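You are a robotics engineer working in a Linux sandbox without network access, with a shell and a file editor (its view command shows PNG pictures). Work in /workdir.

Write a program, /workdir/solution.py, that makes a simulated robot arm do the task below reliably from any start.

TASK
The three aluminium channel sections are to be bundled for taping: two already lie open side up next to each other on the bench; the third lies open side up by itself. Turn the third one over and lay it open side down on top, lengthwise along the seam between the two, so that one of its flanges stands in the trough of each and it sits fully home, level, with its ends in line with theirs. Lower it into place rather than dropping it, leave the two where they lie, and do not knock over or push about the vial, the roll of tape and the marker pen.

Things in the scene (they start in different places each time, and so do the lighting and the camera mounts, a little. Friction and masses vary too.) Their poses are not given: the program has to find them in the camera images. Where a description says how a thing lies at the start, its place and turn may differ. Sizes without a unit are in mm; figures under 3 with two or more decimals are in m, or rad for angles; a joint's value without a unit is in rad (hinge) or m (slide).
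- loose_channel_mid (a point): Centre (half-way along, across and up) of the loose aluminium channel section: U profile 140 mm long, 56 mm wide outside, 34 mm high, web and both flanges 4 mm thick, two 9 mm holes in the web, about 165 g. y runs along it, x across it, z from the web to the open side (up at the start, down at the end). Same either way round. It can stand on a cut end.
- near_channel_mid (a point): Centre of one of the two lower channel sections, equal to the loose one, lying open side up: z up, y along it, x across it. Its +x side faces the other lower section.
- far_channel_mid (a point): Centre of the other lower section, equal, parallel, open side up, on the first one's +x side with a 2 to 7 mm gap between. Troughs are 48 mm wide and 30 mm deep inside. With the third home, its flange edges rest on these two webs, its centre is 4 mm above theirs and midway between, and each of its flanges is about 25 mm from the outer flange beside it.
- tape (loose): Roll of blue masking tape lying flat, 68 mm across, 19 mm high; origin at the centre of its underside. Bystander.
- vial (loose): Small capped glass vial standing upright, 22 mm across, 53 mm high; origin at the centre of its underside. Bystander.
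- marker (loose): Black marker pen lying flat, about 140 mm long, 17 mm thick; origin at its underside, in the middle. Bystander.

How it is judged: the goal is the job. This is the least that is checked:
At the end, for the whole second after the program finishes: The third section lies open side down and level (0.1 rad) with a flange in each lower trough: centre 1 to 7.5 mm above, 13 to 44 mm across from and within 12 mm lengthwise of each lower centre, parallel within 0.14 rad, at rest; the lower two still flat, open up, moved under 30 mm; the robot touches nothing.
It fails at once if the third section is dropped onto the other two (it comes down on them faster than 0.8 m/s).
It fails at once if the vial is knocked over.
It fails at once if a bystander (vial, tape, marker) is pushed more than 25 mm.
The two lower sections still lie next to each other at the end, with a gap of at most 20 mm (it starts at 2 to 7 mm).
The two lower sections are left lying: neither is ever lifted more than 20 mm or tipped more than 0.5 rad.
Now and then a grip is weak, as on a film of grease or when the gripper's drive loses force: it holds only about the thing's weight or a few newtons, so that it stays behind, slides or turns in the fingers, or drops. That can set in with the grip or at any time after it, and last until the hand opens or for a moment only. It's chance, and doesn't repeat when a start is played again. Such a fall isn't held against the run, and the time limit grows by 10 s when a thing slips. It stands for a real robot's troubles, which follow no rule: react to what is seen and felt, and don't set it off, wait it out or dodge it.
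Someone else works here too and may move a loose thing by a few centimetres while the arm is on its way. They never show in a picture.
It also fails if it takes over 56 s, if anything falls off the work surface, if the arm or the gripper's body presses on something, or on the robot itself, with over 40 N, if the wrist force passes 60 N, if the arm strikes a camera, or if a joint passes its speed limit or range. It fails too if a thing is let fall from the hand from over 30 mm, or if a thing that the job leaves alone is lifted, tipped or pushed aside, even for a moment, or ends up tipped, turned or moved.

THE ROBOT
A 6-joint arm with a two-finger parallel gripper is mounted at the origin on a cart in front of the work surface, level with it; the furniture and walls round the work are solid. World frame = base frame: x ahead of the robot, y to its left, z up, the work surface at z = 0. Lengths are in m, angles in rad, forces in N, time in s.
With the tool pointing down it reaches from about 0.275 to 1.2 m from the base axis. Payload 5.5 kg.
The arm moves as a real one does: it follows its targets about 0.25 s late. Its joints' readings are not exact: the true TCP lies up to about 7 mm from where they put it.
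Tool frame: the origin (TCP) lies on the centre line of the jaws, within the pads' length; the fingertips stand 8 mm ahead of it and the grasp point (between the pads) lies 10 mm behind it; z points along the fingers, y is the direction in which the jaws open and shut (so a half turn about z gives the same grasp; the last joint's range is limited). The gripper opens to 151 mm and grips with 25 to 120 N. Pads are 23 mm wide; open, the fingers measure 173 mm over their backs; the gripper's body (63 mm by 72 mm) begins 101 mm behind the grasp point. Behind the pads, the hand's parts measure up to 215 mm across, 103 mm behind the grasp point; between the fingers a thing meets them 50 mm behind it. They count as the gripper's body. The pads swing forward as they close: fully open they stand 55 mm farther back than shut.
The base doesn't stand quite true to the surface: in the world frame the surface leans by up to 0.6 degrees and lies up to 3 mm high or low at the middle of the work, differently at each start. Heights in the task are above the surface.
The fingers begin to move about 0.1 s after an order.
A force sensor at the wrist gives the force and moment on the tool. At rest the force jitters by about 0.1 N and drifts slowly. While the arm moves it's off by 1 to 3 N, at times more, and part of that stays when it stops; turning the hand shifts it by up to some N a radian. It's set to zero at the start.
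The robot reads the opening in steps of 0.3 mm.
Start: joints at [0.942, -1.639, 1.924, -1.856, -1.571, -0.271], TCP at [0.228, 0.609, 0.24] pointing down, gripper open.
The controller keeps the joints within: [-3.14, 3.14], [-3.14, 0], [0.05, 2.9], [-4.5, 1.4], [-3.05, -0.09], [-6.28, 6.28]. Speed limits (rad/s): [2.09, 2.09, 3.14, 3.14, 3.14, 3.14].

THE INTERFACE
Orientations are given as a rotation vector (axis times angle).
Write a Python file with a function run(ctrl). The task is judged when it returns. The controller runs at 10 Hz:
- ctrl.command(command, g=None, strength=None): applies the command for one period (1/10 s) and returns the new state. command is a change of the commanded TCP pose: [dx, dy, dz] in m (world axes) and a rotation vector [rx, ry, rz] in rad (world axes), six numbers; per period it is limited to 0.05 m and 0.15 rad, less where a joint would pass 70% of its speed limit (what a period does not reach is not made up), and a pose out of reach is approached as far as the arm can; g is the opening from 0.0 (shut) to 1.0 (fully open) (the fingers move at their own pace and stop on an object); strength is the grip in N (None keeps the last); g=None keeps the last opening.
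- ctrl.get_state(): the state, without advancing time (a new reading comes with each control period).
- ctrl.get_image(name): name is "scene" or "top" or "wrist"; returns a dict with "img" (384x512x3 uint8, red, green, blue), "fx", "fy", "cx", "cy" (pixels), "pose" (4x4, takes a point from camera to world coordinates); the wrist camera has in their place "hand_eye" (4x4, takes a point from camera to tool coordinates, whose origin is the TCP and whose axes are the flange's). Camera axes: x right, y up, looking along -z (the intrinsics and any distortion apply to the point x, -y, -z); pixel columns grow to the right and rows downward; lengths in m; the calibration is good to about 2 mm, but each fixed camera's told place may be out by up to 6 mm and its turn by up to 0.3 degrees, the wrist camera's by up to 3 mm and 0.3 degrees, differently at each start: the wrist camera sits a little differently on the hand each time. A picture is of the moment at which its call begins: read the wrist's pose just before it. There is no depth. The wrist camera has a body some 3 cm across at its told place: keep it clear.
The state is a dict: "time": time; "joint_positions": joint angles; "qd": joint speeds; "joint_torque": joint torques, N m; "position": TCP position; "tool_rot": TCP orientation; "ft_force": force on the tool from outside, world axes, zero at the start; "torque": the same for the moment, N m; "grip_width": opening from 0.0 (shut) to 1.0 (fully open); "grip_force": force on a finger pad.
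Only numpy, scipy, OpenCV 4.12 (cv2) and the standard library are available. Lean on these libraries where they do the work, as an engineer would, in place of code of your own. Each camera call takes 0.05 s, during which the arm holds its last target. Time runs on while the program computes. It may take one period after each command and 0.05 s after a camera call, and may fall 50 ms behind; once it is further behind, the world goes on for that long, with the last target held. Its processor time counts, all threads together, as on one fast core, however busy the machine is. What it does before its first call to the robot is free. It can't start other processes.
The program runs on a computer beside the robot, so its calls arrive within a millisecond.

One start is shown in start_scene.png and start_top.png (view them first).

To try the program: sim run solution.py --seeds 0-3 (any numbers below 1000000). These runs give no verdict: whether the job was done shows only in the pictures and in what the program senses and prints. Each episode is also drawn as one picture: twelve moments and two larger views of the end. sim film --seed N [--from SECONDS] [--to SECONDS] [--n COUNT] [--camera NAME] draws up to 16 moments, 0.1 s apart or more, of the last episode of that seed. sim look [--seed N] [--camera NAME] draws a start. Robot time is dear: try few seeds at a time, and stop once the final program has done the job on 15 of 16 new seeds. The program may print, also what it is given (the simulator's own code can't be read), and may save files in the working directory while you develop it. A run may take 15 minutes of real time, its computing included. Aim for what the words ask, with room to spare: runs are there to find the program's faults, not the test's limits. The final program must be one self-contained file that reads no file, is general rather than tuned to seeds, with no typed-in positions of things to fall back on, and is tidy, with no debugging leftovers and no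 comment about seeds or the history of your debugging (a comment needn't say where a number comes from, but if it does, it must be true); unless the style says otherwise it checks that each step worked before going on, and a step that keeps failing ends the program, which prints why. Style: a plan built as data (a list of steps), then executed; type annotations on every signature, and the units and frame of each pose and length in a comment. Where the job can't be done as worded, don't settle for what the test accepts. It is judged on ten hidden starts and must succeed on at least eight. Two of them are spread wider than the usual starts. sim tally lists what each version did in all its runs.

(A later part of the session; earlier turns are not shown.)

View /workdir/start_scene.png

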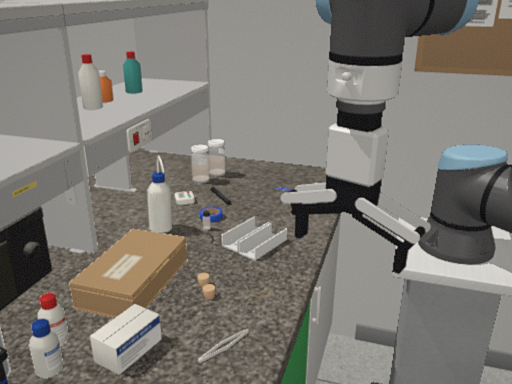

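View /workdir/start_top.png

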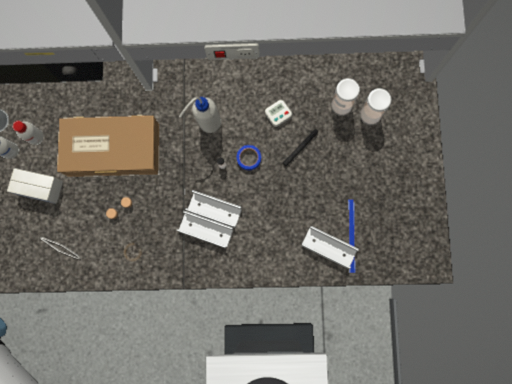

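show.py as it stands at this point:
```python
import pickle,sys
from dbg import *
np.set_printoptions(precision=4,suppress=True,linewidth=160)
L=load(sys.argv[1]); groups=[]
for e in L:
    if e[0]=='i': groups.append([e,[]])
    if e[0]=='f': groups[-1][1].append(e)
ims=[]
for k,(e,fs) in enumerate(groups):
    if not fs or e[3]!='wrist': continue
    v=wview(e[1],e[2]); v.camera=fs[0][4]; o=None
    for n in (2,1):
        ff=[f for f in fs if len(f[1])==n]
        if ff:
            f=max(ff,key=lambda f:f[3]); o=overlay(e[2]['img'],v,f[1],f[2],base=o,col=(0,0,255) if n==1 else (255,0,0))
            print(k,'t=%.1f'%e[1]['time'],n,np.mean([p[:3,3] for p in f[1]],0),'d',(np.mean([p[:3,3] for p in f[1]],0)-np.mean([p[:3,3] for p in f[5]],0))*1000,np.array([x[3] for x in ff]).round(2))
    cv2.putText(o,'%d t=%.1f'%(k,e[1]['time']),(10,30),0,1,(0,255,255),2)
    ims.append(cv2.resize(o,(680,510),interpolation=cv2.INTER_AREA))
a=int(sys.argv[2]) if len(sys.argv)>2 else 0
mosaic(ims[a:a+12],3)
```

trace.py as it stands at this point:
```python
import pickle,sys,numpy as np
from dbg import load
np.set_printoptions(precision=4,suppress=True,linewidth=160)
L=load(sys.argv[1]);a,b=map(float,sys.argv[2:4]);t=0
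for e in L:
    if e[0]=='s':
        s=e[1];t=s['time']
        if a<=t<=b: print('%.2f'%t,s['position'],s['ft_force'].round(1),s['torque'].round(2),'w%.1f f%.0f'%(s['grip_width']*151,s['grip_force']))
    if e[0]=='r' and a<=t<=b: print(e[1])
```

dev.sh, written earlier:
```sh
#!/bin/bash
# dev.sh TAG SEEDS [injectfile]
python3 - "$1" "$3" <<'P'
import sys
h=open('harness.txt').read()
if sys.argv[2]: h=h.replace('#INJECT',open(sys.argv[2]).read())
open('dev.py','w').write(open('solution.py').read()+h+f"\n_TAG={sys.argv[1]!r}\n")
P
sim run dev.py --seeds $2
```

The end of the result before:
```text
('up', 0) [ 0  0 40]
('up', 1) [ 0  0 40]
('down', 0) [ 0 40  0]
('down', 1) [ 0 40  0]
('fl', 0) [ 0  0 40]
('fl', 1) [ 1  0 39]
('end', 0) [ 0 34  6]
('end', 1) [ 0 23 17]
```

```bash
cd /workdir; cat > inj_K.txt <<'E'
_su=Job.stand_up
def _p(self,st):
    c=self.arm.ctrl
    if c.fired: return _su(self,st)
    c.fired=True; best=[]; spots,sc=free_spots(self.bench,self.pair,st[:3,3])
    for dy in (-1.1,-.8,.8,1.1):
        s2=nudged(st,(-st[0,3],-st[1,3],0),(0,0,dy)); c0=hand_cost(hand_for(self.held,s2),self.bench,spots)+sc
        for g in GRIPS:
            h=hand_for(g.held,s2)
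            if g.width!=HEIGHT or h is None: continue
            for t in (-np.pi/2,np.pi/2):
                h2=h+(0,0,0,0,t); p=hand_pose(h2)@g.held
                if abs(h2[4])<1.06 and abs(p[2,0])>.9:
                    p[:3,3]=(0,0,WIDTH/2); cc=c0+hand_cost(h,self.bench,spots)+hand_cost(h2,self.bench,spots); i=cc.argmin()
                    best.append((cc[i],g,nudged(p,spots[i]),nudged(s2,spots[i])))
    cst,g,p,s2=min(best,key=lambda b:b[0]); print('INJECT flange',cst)
    assert cst<12
    _su(self,s2); self.reach(g); self.pick_up(g); _su(self,p)
    raise StepFailed('injected')
Job.stand_up=_p
E
./dev.sh K 18 inj_K.txt;  python3 show.py data/K_*.pkl 6
```

View /workdir/m.png

```text
seed 18: stopped at 66.00 s: out of time (66.0 s, 3.18 s of it while the program computed)
  peaks (forces smoothed over 0.04 s; joint_speed as a share of its limit): {'wrist_N': 15.37, 'joint_speed': 0.61}; upsets: ['loose_channel was moved 35 mm at 2.3 s']
  printed:
    log 2447
      0.0 s  reach for the section
      5.5 s  grip and lift it
      7.1 s  failed: the section slipped out of the fingers
      7.4 s  look for the section
      9.4 s  reach for the section
     14.2 s  grip and lift it
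     16.1 s  failed: the section did not come along as it was gripped
     16.5 s  set the section down
     20.8 s  look for the section
     22.3 s  reach for the section
     27.1 s  grip and lift it
     29.0 s  failed: the section did not come along as it was gripped
     29.4 s  set the section down
     33.0 s  look for the section
     34.5 s  reach for the section
     39.2 s  grip and lift it
     41.1 s  stand it on its end
    INJECT flange 0.5562103466183896
     48.0 s  touched down -2.0 mm from the expected height
     60.8 s  failed: the section did not come along as it was gripped
     61.5 s  set the section down
     65.6 s  look for the section
seed 18 drawn, picture: /workdir/pics/film_31_18.png
1 run
1 t=2.9 1 [ 0.5742 -0.1735  0.0268] d [32.8063 11.5287  9.9108] [0.02 1.  ]
2 t=3.9 1 [ 0.5742 -0.1751  0.0254] d [ 0.0055 -1.6035 -1.3916] [0.95]
3 t=9.4 2 [0.4545 0.2574 0.0172] d [0. 0. 0.] [0. 0. 0.]
3 t=9.4 1 [ 0.5635 -0.176   0.0272] d [0.4623 2.846  1.7631] [0.88 0.92 0.58 0.68 0.22 0.22 0.18 0.19 0.18 0.24 0.28 0.16 0.9 ]
4 t=11.1 1 [ 0.5653 -0.1669  0.0272] d [ 1.4609  8.8184 -1.5934] [0.86]
5 t=12.1 1 [ 0.5646 -0.1755  0.0263] d [-0.7604 -8.5996 -0.8539] [0.84]
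6 t=12.7 1 [ 0.5645 -0.176   0.0261] d [-0.1183 -0.5621 -0.2124] [0.86]
7 t=16.1 1 [ 0.5655 -0.1752  0.1119] d [0.8062 0.9721 1.4124] [0.84]
8 t=16.5 1 [ 0.5644 -0.1749  0.1169] d [-0.1064  0.0381  1.7786] [0.8]
9 t=22.3 2 [0.4545 0.2574 0.0172] d [0. 0. 0.] [0. 0. 0.]
9 t=22.3 1 [ 0.5237 -0.0719  0.0099] d [-0.1037  0.4827 -3.9375] [0.95 0.96 0.41 0.61 0.24 0.28 0.13 0.29 0.23 0.14 0.22 0.2  0.97]
10 t=24.1 1 [ 0.5258 -0.0635  0.0257] d [ 2.1324  8.3751 15.8393] [0.86]
11 t=25.0 1 [ 0.5251 -0.0718  0.0263] d [-0.7069 -8.2506  0.5649] [0.84]
12 t=25.6 1 [ 0.5252 -0.0724  0.0258] d [ 0.0157 -0.6297 -0.496 ] [0.86]
13 t=29.0 1 [ 0.5252 -0.0716  0.1119] d [-0.1314  0.926   1.7453] [0.82]
14 t=29.4 1 [ 0.5251 -0.0715  0.1154] d [-0.0126  0.0155  0.2082] [0.82]
15 t=34.5 2 [0.4545 0.2574 0.0172] d [0. 0. 0.] [0. 0. 0.]
15 t=34.5 1 [ 0.5241 -0.0686  0.0301] d [-0.3397 -0.1365 -1.2842] [0.99 0.92 0.43 0.64 0.24 0.25 0.19 0.28 0.22 0.27 0.25 0.23 0.99]
16 t=36.7 1 [ 0.526  -0.0647  0.025 ] d [ 1.9564  3.901  -5.135 ] [0.94]
17 t=37.7 1 [ 0.5261 -0.0651  0.0249] d [ 0.0228 -0.4095 -0.1257] [0.95]
18 t=41.1 1 [ 0.5265 -0.066   0.1086] d [ 0.195  -0.9615 -0.5507] [0.88]
19 t=44.1 1 [ 0.5    -0.05    0.1074] d [-0.0123  0.0703  0.2828] [0.77 0.78 0.   0.28 0.79]
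20 t=45.1 1 [ 0.5    -0.05    0.0893] d [-0.0804  0.0363 -0.5183] [0.77 0.77 0.65 0.27 0.77]
21 t=54.8 1 [ 0.4958 -0.051   0.0779] d [-4.3617 -0.8769  2.0496] [0.99]
22 t=55.6 1 [ 0.4944 -0.0519  0.0775] d [-1.4177 -0.8667 -0.4111] [1.]
23 t=60.8 1 [ 0.5093 -0.0377  0.0939] d [20.0184 19.7071  1.8403] [0.   0.   0.   0.   0.   0.86 0.   0.49 0.24 0.4  0.28 0.73]
24 t=61.5 1 [ 0.5086 -0.0375  0.0965] d [ 6.1432  6.2942 16.8147] [0.   0.   0.   0.88 0.   0.23 0.   0.06 0.   0.14 0.   0.82]
```

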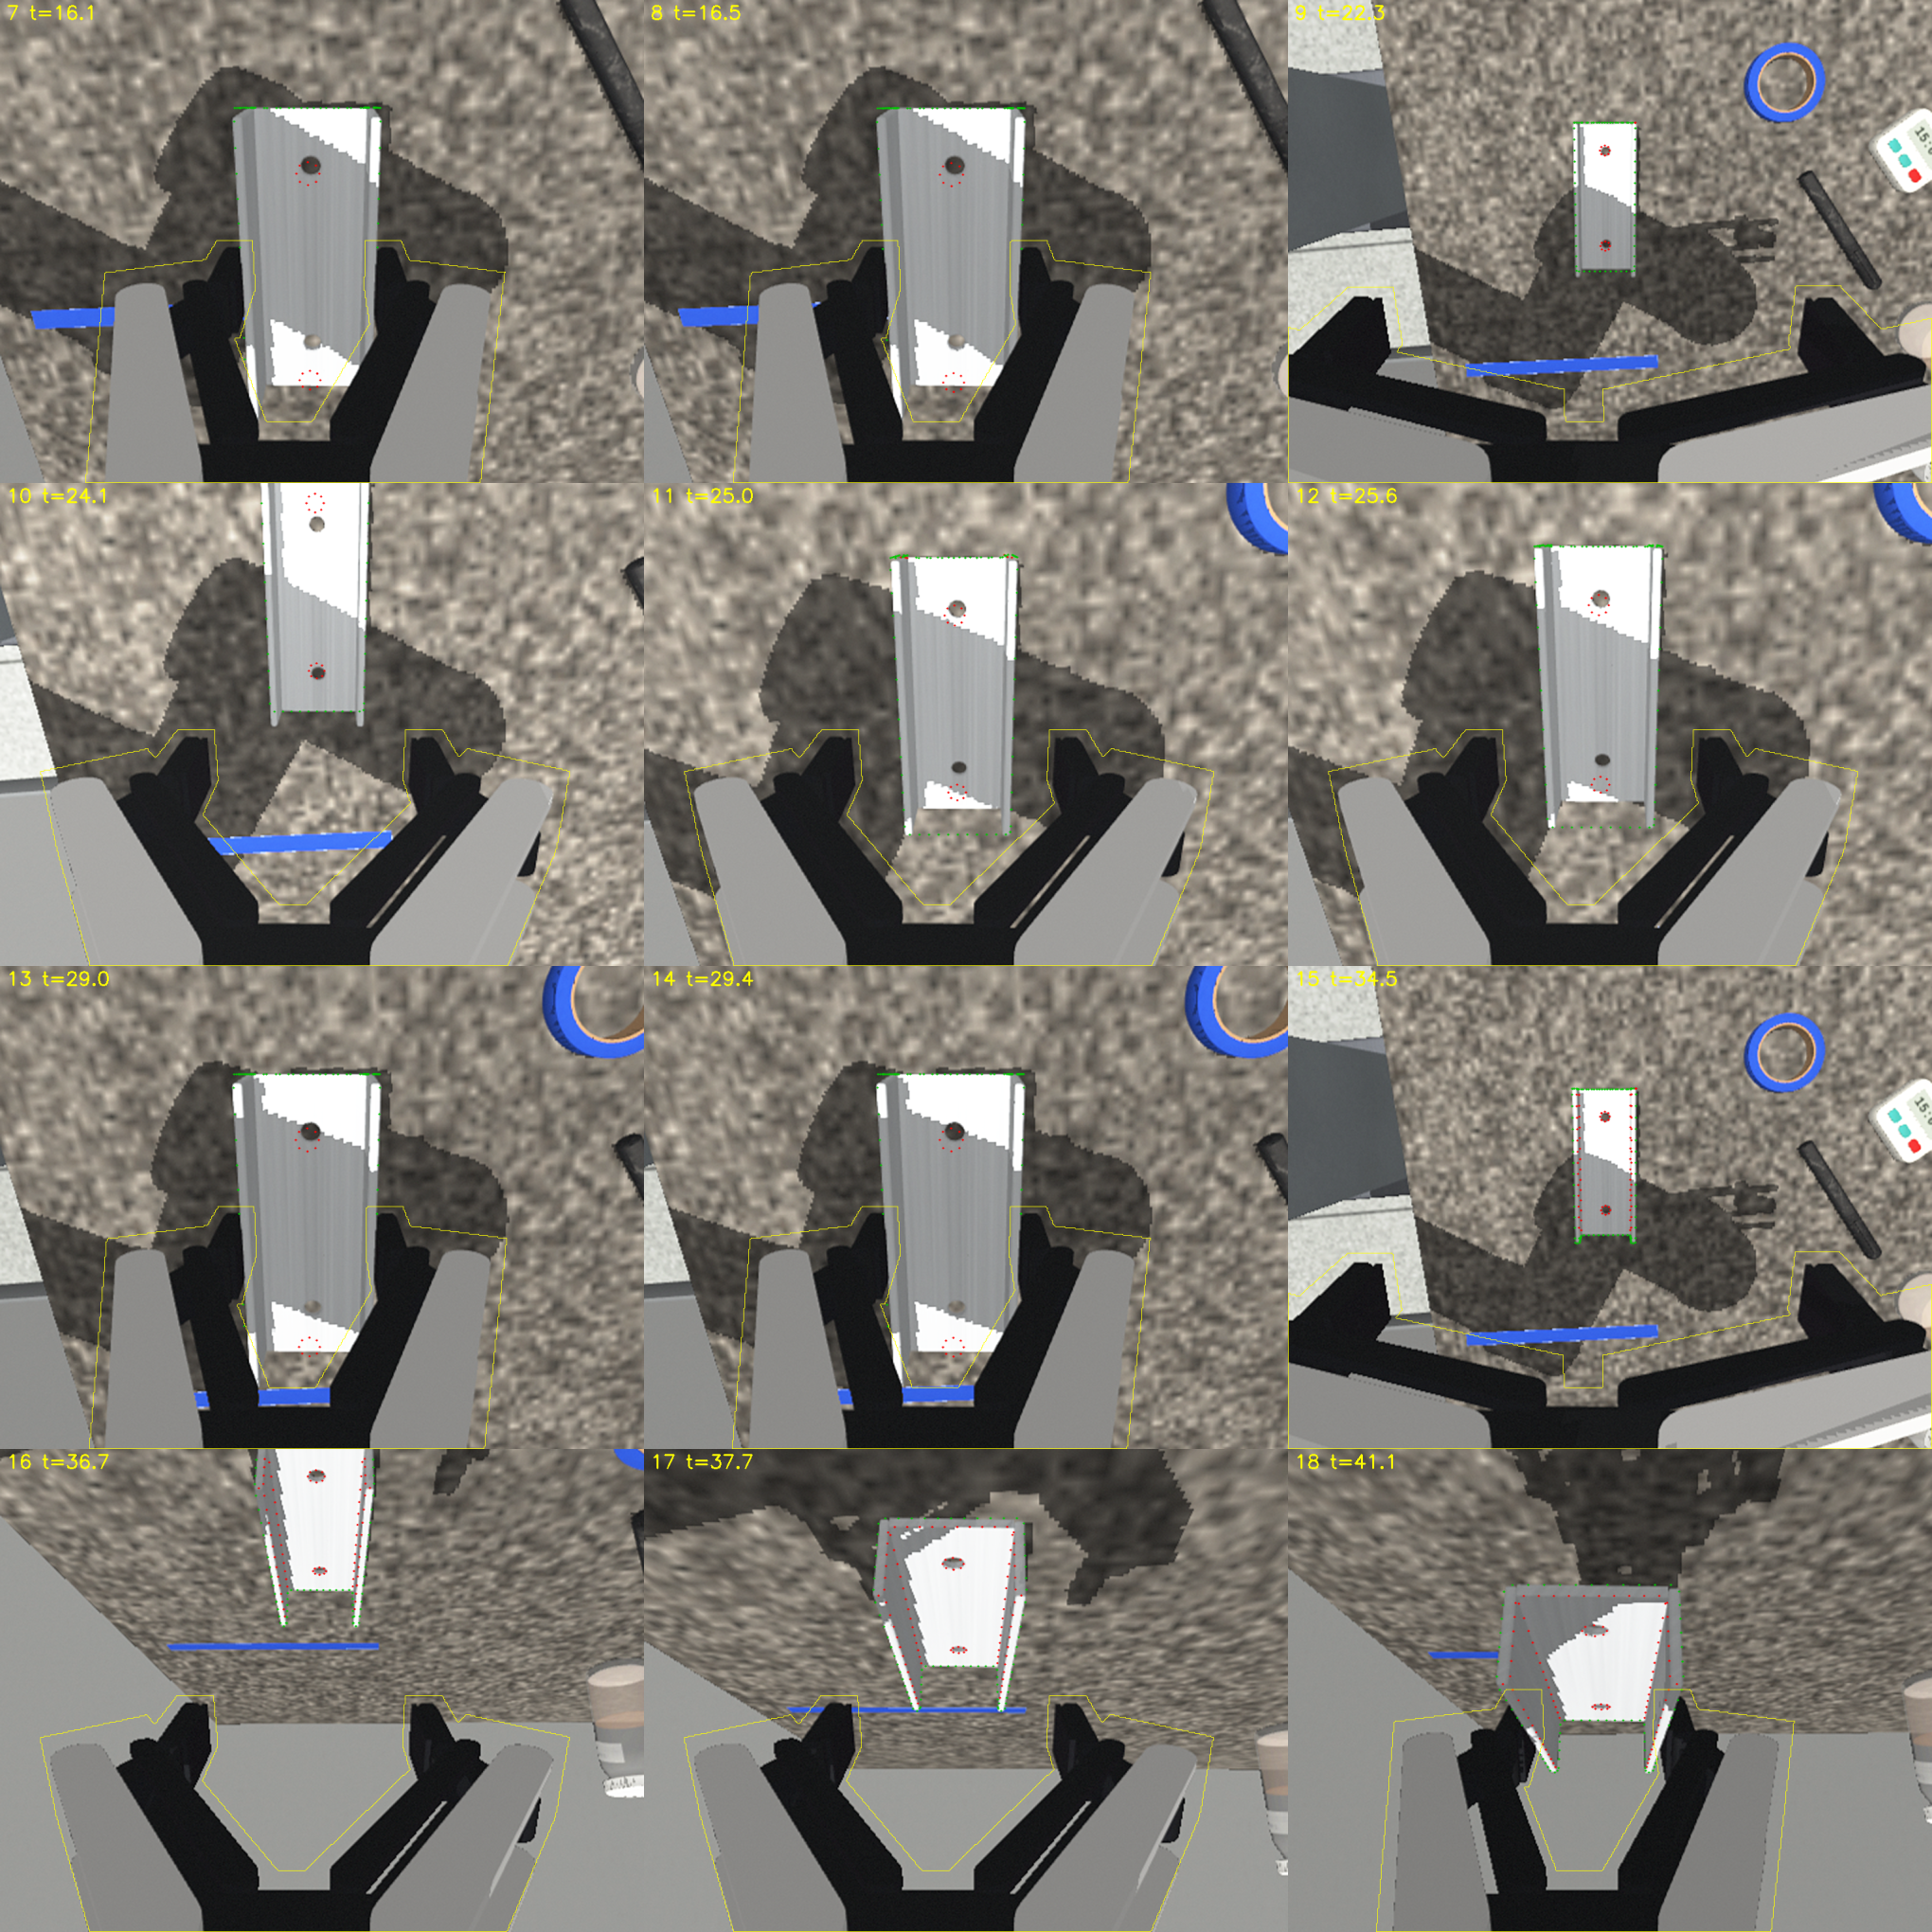

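```bash
cd /workdir; python3 show.py data/K_*.pkl 20 >/dev/null; python3 trace.py data/K_2447.pkl 55.5 61.5;python3 trace.py data/K_2447.pkl 5.5 7.3
```

View /workdir/m.png

```text
55.58 [ 0.4711 -0.0764  0.1734] [ 0.  -0.9 -0.2] [-1.75  1.72 -0.03] w65.9 f0
55.73 [ 0.472  -0.0754  0.1731] [ 0.2 -0.9  0.7] [-1.74  1.7  -0.03] w65.9 f0
55.83 [ 0.4725 -0.075   0.1715] [ 0.2 -1.1  0.7] [-1.72  1.68 -0.03] w65.9 f0
55.93 [ 0.4733 -0.0743  0.1671] [ 0.2 -0.7  0.1] [-1.71  1.68 -0.02] w65.9 f0
56.03 [ 0.4746 -0.073   0.159 ] [ 1.1 -0.8  0.8] [-1.71  1.71 -0.01] w65.9 f0
56.13 [ 0.4762 -0.0715  0.1482] [ 0.8 -0.4  1.1] [-1.74  1.71 -0.03] w65.9 f0
56.23 [ 0.4781 -0.0697  0.136 ] [-0.2  0.6 -0.7] [-1.75  1.74 -0.02] w65.9 f0
56.33 [ 0.48   -0.0678  0.123 ] [-0.9  0.3  0.9] [-1.79  1.73 -0.03] w65.9 f0
56.43 [ 0.4818 -0.0658  0.1109] [ 0.6 -0.8 -0.8] [-1.8   1.77 -0.02] w65.9 f0
56.53 [ 0.4831 -0.0641  0.1012] [ 0.4 -1.1  0.2] [-1.81  1.78 -0.03] w65.9 f0
56.63 [ 0.484  -0.0629  0.0948] [ 0.4 -1.4  0.1] [-1.8   1.77 -0.02] w65.9 f0
56.73 [ 0.4845 -0.0622  0.0908] [ 0.5 -0.6  0.1] [-1.77  1.75 -0.02] w65.9 f0
56.83 [ 0.4848 -0.0619  0.0878] [ 0.2 -0.4  0.3] [-1.75  1.73 -0.02] w65.9 f0
56.93 [ 0.485  -0.0617  0.0849] [ 0.4 -1.3 -0.4] [-1.76  1.73 -0.02] w65.9 f0
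57.03 [ 0.485  -0.0617  0.0818] [ 0.9 -0.4 -0.3] [-1.75  1.74 -0.03] w65.9 f0
57.13 [ 0.485  -0.0616  0.0785] [ 0.9 -0.5  0.5] [-1.76  1.73 -0.04] w65.9 f0
57.23 [ 0.4851 -0.0616  0.0752] [ 1.2 -1.1  0.9] [-1.77  1.74 -0.03] w65.9 f0
57.33 [ 0.485  -0.0616  0.0724] [ 0.4 -0.3  0.6] [-1.78  1.74 -0.03] w65.9 f0
57.43 [ 0.4851 -0.0616  0.0703] [ 0.7 -0.4  0.1] [-1.77  1.74 -0.03] w65.9 f0
57.53 [ 0.485  -0.0615  0.069 ] [ 0.3 -0.8 -0. ] [-1.77  1.75 -0.03] w65.9 f0
57.63 [ 0.4851 -0.0616  0.0684] [ 0.6 -0.8  0. ] [-1.76  1.75 -0.03] w65.9 f0
57.73 [ 0.485  -0.0615  0.0681] [ 0.5 -0.9  0.1] [-1.76  1.74 -0.03] w65.9 f0
57.83 [ 0.4851 -0.0616  0.0679] [ 0.5 -0.8  0.1] [-1.77  1.75 -0.04] w51.7 f0
57.93 [ 0.4851 -0.0615  0.0679] [ 0.5 -0.8  0.2] [-1.76  1.74 -0.03] w43.0 f0
58.03 [ 0.4851 -0.0616  0.0678] [ 0.6 -0.8  0.2] [-1.77  1.74 -0.04] w39.9 f0
58.13 [ 0.4851 -0.0615  0.0678] [ 0.4 -0.7  0.2] [-1.76  1.74 -0.02] w36.9 f0
58.23 [ 0.4851 -0.0616  0.0678] [ 0.3 -0.8  0.5] [-1.75  1.66 -0.06] w34.1 f2
58.33 [ 0.4852 -0.0617  0.0679] [-0.1 -0.5  3.7] [-0.96  1.11  0.15] w33.0 f25
58.43 [ 0.4852 -0.0617  0.0679] [ 0.4 -0.7  1.8] [-1.48  1.41 -0.02] w33.0 f25
58.53 [ 0.4851 -0.0616  0.0678] [ 0.6 -0.8  0.4] [-1.79  1.59 -0.12] w33.5 f11
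58.63 [ 0.4851 -0.0616  0.0678] [ 0.7 -0.8  0.3] [-1.79  1.58 -0.12] w33.5 f11
58.73 [ 0.4851 -0.0616  0.0678] [ 0.6 -0.8  0.4] [-1.78  1.58 -0.13] w33.5 f11
58.83 [ 0.4851 -0.0616  0.0678] [ 0.2 -0.7  0. ] [-1.76  1.74 -0.03] w48.1 f0
58.93 [ 0.4851 -0.0616  0.0678] [ 0.1 -0.7  0.2] [-1.75  1.74 -0.02] w64.0 f0
59.03 [ 0.4851 -0.0616  0.0678] [ 0.2 -0.8  0.1] [-1.77  1.74 -0.03] w65.9 f0
59.13 [ 0.4851 -0.0616  0.0678] [ 0.3 -0.7  0.1] [-1.76  1.73 -0.02] w65.9 f0
59.23 [ 0.4851 -0.0616  0.0678] [ 0.4 -0.7  0.2] [-1.75  1.73 -0.03] w65.9 f0
59.33 [ 0.4851 -0.0615  0.0678] [ 0.4 -0.7 -0. ] [-1.76  1.74 -0.03] w51.7 f0
59.43 [ 0.4851 -0.0616  0.0678] [ 0.3 -0.7  0.2] [-1.76  1.73 -0.03] w43.0 f0
59.53 [ 0.485  -0.0616  0.0678] [ 0.3 -0.7  0. ] [-1.76  1.73 -0.03] w39.9 f0
59.63 [ 0.4851 -0.0616  0.0678] [ 0.3 -0.7  0.1] [-1.76  1.74 -0.04] w36.9 f0
59.73 [ 0.4851 -0.0616  0.0678] [ 0.3 -0.8  0.5] [-1.73  1.66 -0.04] w34.1 f2
59.83 [ 0.4852 -0.0616  0.0679] [ 0.  -0.4  3.4] [-0.99  1.13  0.13] w33.0 f25
59.93 [ 0.4852 -0.0616  0.0679] [-0.1 -0.4  3.4] [-1.    1.14  0.13] w33.0 f25
60.03 [ 0.4852 -0.0616  0.0679] [ 0.  -0.4  3.2] [-1.    1.14  0.13] w33.0 f25
60.13 [ 0.4852 -0.0616  0.0679] [ 0.1 -0.4  3.3] [-1.01  1.13  0.13] w33.0 f25
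60.23 [ 0.4851 -0.0616  0.0681] [ 0.5 -0.7 -1.3] [-2.09  2.01 -0.05] w33.0 f25
60.33 [ 0.4849 -0.0614  0.0707] [ 0.5 -0.4 -2.7] [-2.17  2.13 -0.01] w33.0 f25
60.43 [ 0.485  -0.0615  0.077 ] [ 0.7 -0.5 -1.8] [-2.14  2.11 -0.01] w33.0 f25
60.53 [ 0.4851 -0.0617  0.0855] [-0.3 -0.8 -1.1] [-2.07  2.02 -0.02] w33.0 f25
60.63 [ 0.4851 -0.0618  0.093 ] [-0.1 -1.1 -1.2] [-2.03  1.99 -0.04] w33.0 f25
60.73 [ 0.4851 -0.0618  0.0978] [ 0.2 -0.8 -1.6] [-2.05  2.01 -0.03] w33.0 f25
60.83 [ 0.4851 -0.0617  0.1003] [ 0.1 -0.4 -0.8] [-2.06  2.02 -0.02] w33.0 f25
failed: the section did not come along as it was gripped
61.25 [ 0.485  -0.0615  0.1026] [ 0.5 -0.4 -1.1] [-2.1   2.05 -0.02] w33.0 f25
61.35 [ 0.485  -0.0615  0.1027] [ 0.2 -0.5 -1.4] [-2.09  2.03 -0.02] w33.0 f25
61.45 [ 0.485  -0.0615  0.1027] [ 0.3 -0.4 -1.3] [-2.1   2.05 -0.03] w33.0 f25
set the section down
5.56 [ 0.5734 -0.1866  0.0284] [ 0.3 -0.9  0.1] [ 2.42 -0.14  0.05] w88.0 f0
5.66 [ 0.5734 -0.1866  0.028 ] [ 0.3 -1.  -0.2] [ 2.42 -0.15  0.04] w73.8 f0
5.76 [ 0.5734 -0.1866  0.0279] [ 0.2 -0.8 -0.1] [ 2.43 -0.15  0.05] w65.1 f0
5.86 [ 0.5734 -0.1866  0.0278] [ 0.1 -0.7  0. ] [ 2.43 -0.16  0.04] w62.0 f0
5.96 [ 0.5734 -0.1866  0.0278] [ 0.1 -0.6  0. ] [ 2.43 -0.15  0.04] w58.9 f0
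6.06 [ 0.5734 -0.1866  0.0278] [-0.2 -0.3  1. ] [ 2.23 -0.08 -0.07] w56.2 f4
6.16 [ 0.5735 -0.1867  0.028 ] [-0.3 -0.5  2.2] [ 1.83 -0.1  -0.06] w55.3 f27
6.26 [ 0.5735 -0.1867  0.028 ] [ 1.  -0.4  0.8] [ 2.26 -0.42  0.28] w55.3 f27
6.36 [ 0.5735 -0.1867  0.0279] [-0.1 -0.5  1.8] [ 1.95 -0.17  0.03] w55.3 f27
6.46 [ 0.5735 -0.1867  0.0279] [ 0.3 -1.4  1.1] [ 2.04 -0.23  0.08] w55.6 f20
6.56 [ 0.5734 -0.1866  0.0281] [ 0.5 -0.8 -1.2] [ 2.7  -0.22  0.08] w55.6 f19
6.66 [ 0.5732 -0.1866  0.0308] [ 0.4 -0.8 -1.7] [ 2.91 -0.17  0.04] w55.6 f17
6.76 [ 0.5732 -0.1866  0.0388] [-0.5 -0.1 -2.7] [ 2.88 -0.19  0.01] w55.6 f12
6.86 [ 0.5736 -0.1866  0.0533] [ 0.1 -1.2 -0.7] [ 2.27 -0.13  0.01] w47.8 f0
6.96 [ 0.574  -0.1867  0.0713] [-1.1 -1.4 -0.1] [ 2.4  -0.15  0.04] w22.3 f0
7.06 [ 0.5745 -0.1867  0.087 ] [-0.1 -0.4  3. ] [ 1.93 -0.12  0.03] w0.6 f0
failed: the section slipped out of the fingers
7.16 [ 0.5748 -0.1867  0.0871] [-0.3  0.4  1.3] [ 2.31 -0.14  0.04] w0.0 f0
7.26 [ 0.5743 -0.1867  0.0806] [-0.7 -1.1  0.3] [ 2.49 -0.14  0.03] w-0.0 f0
```

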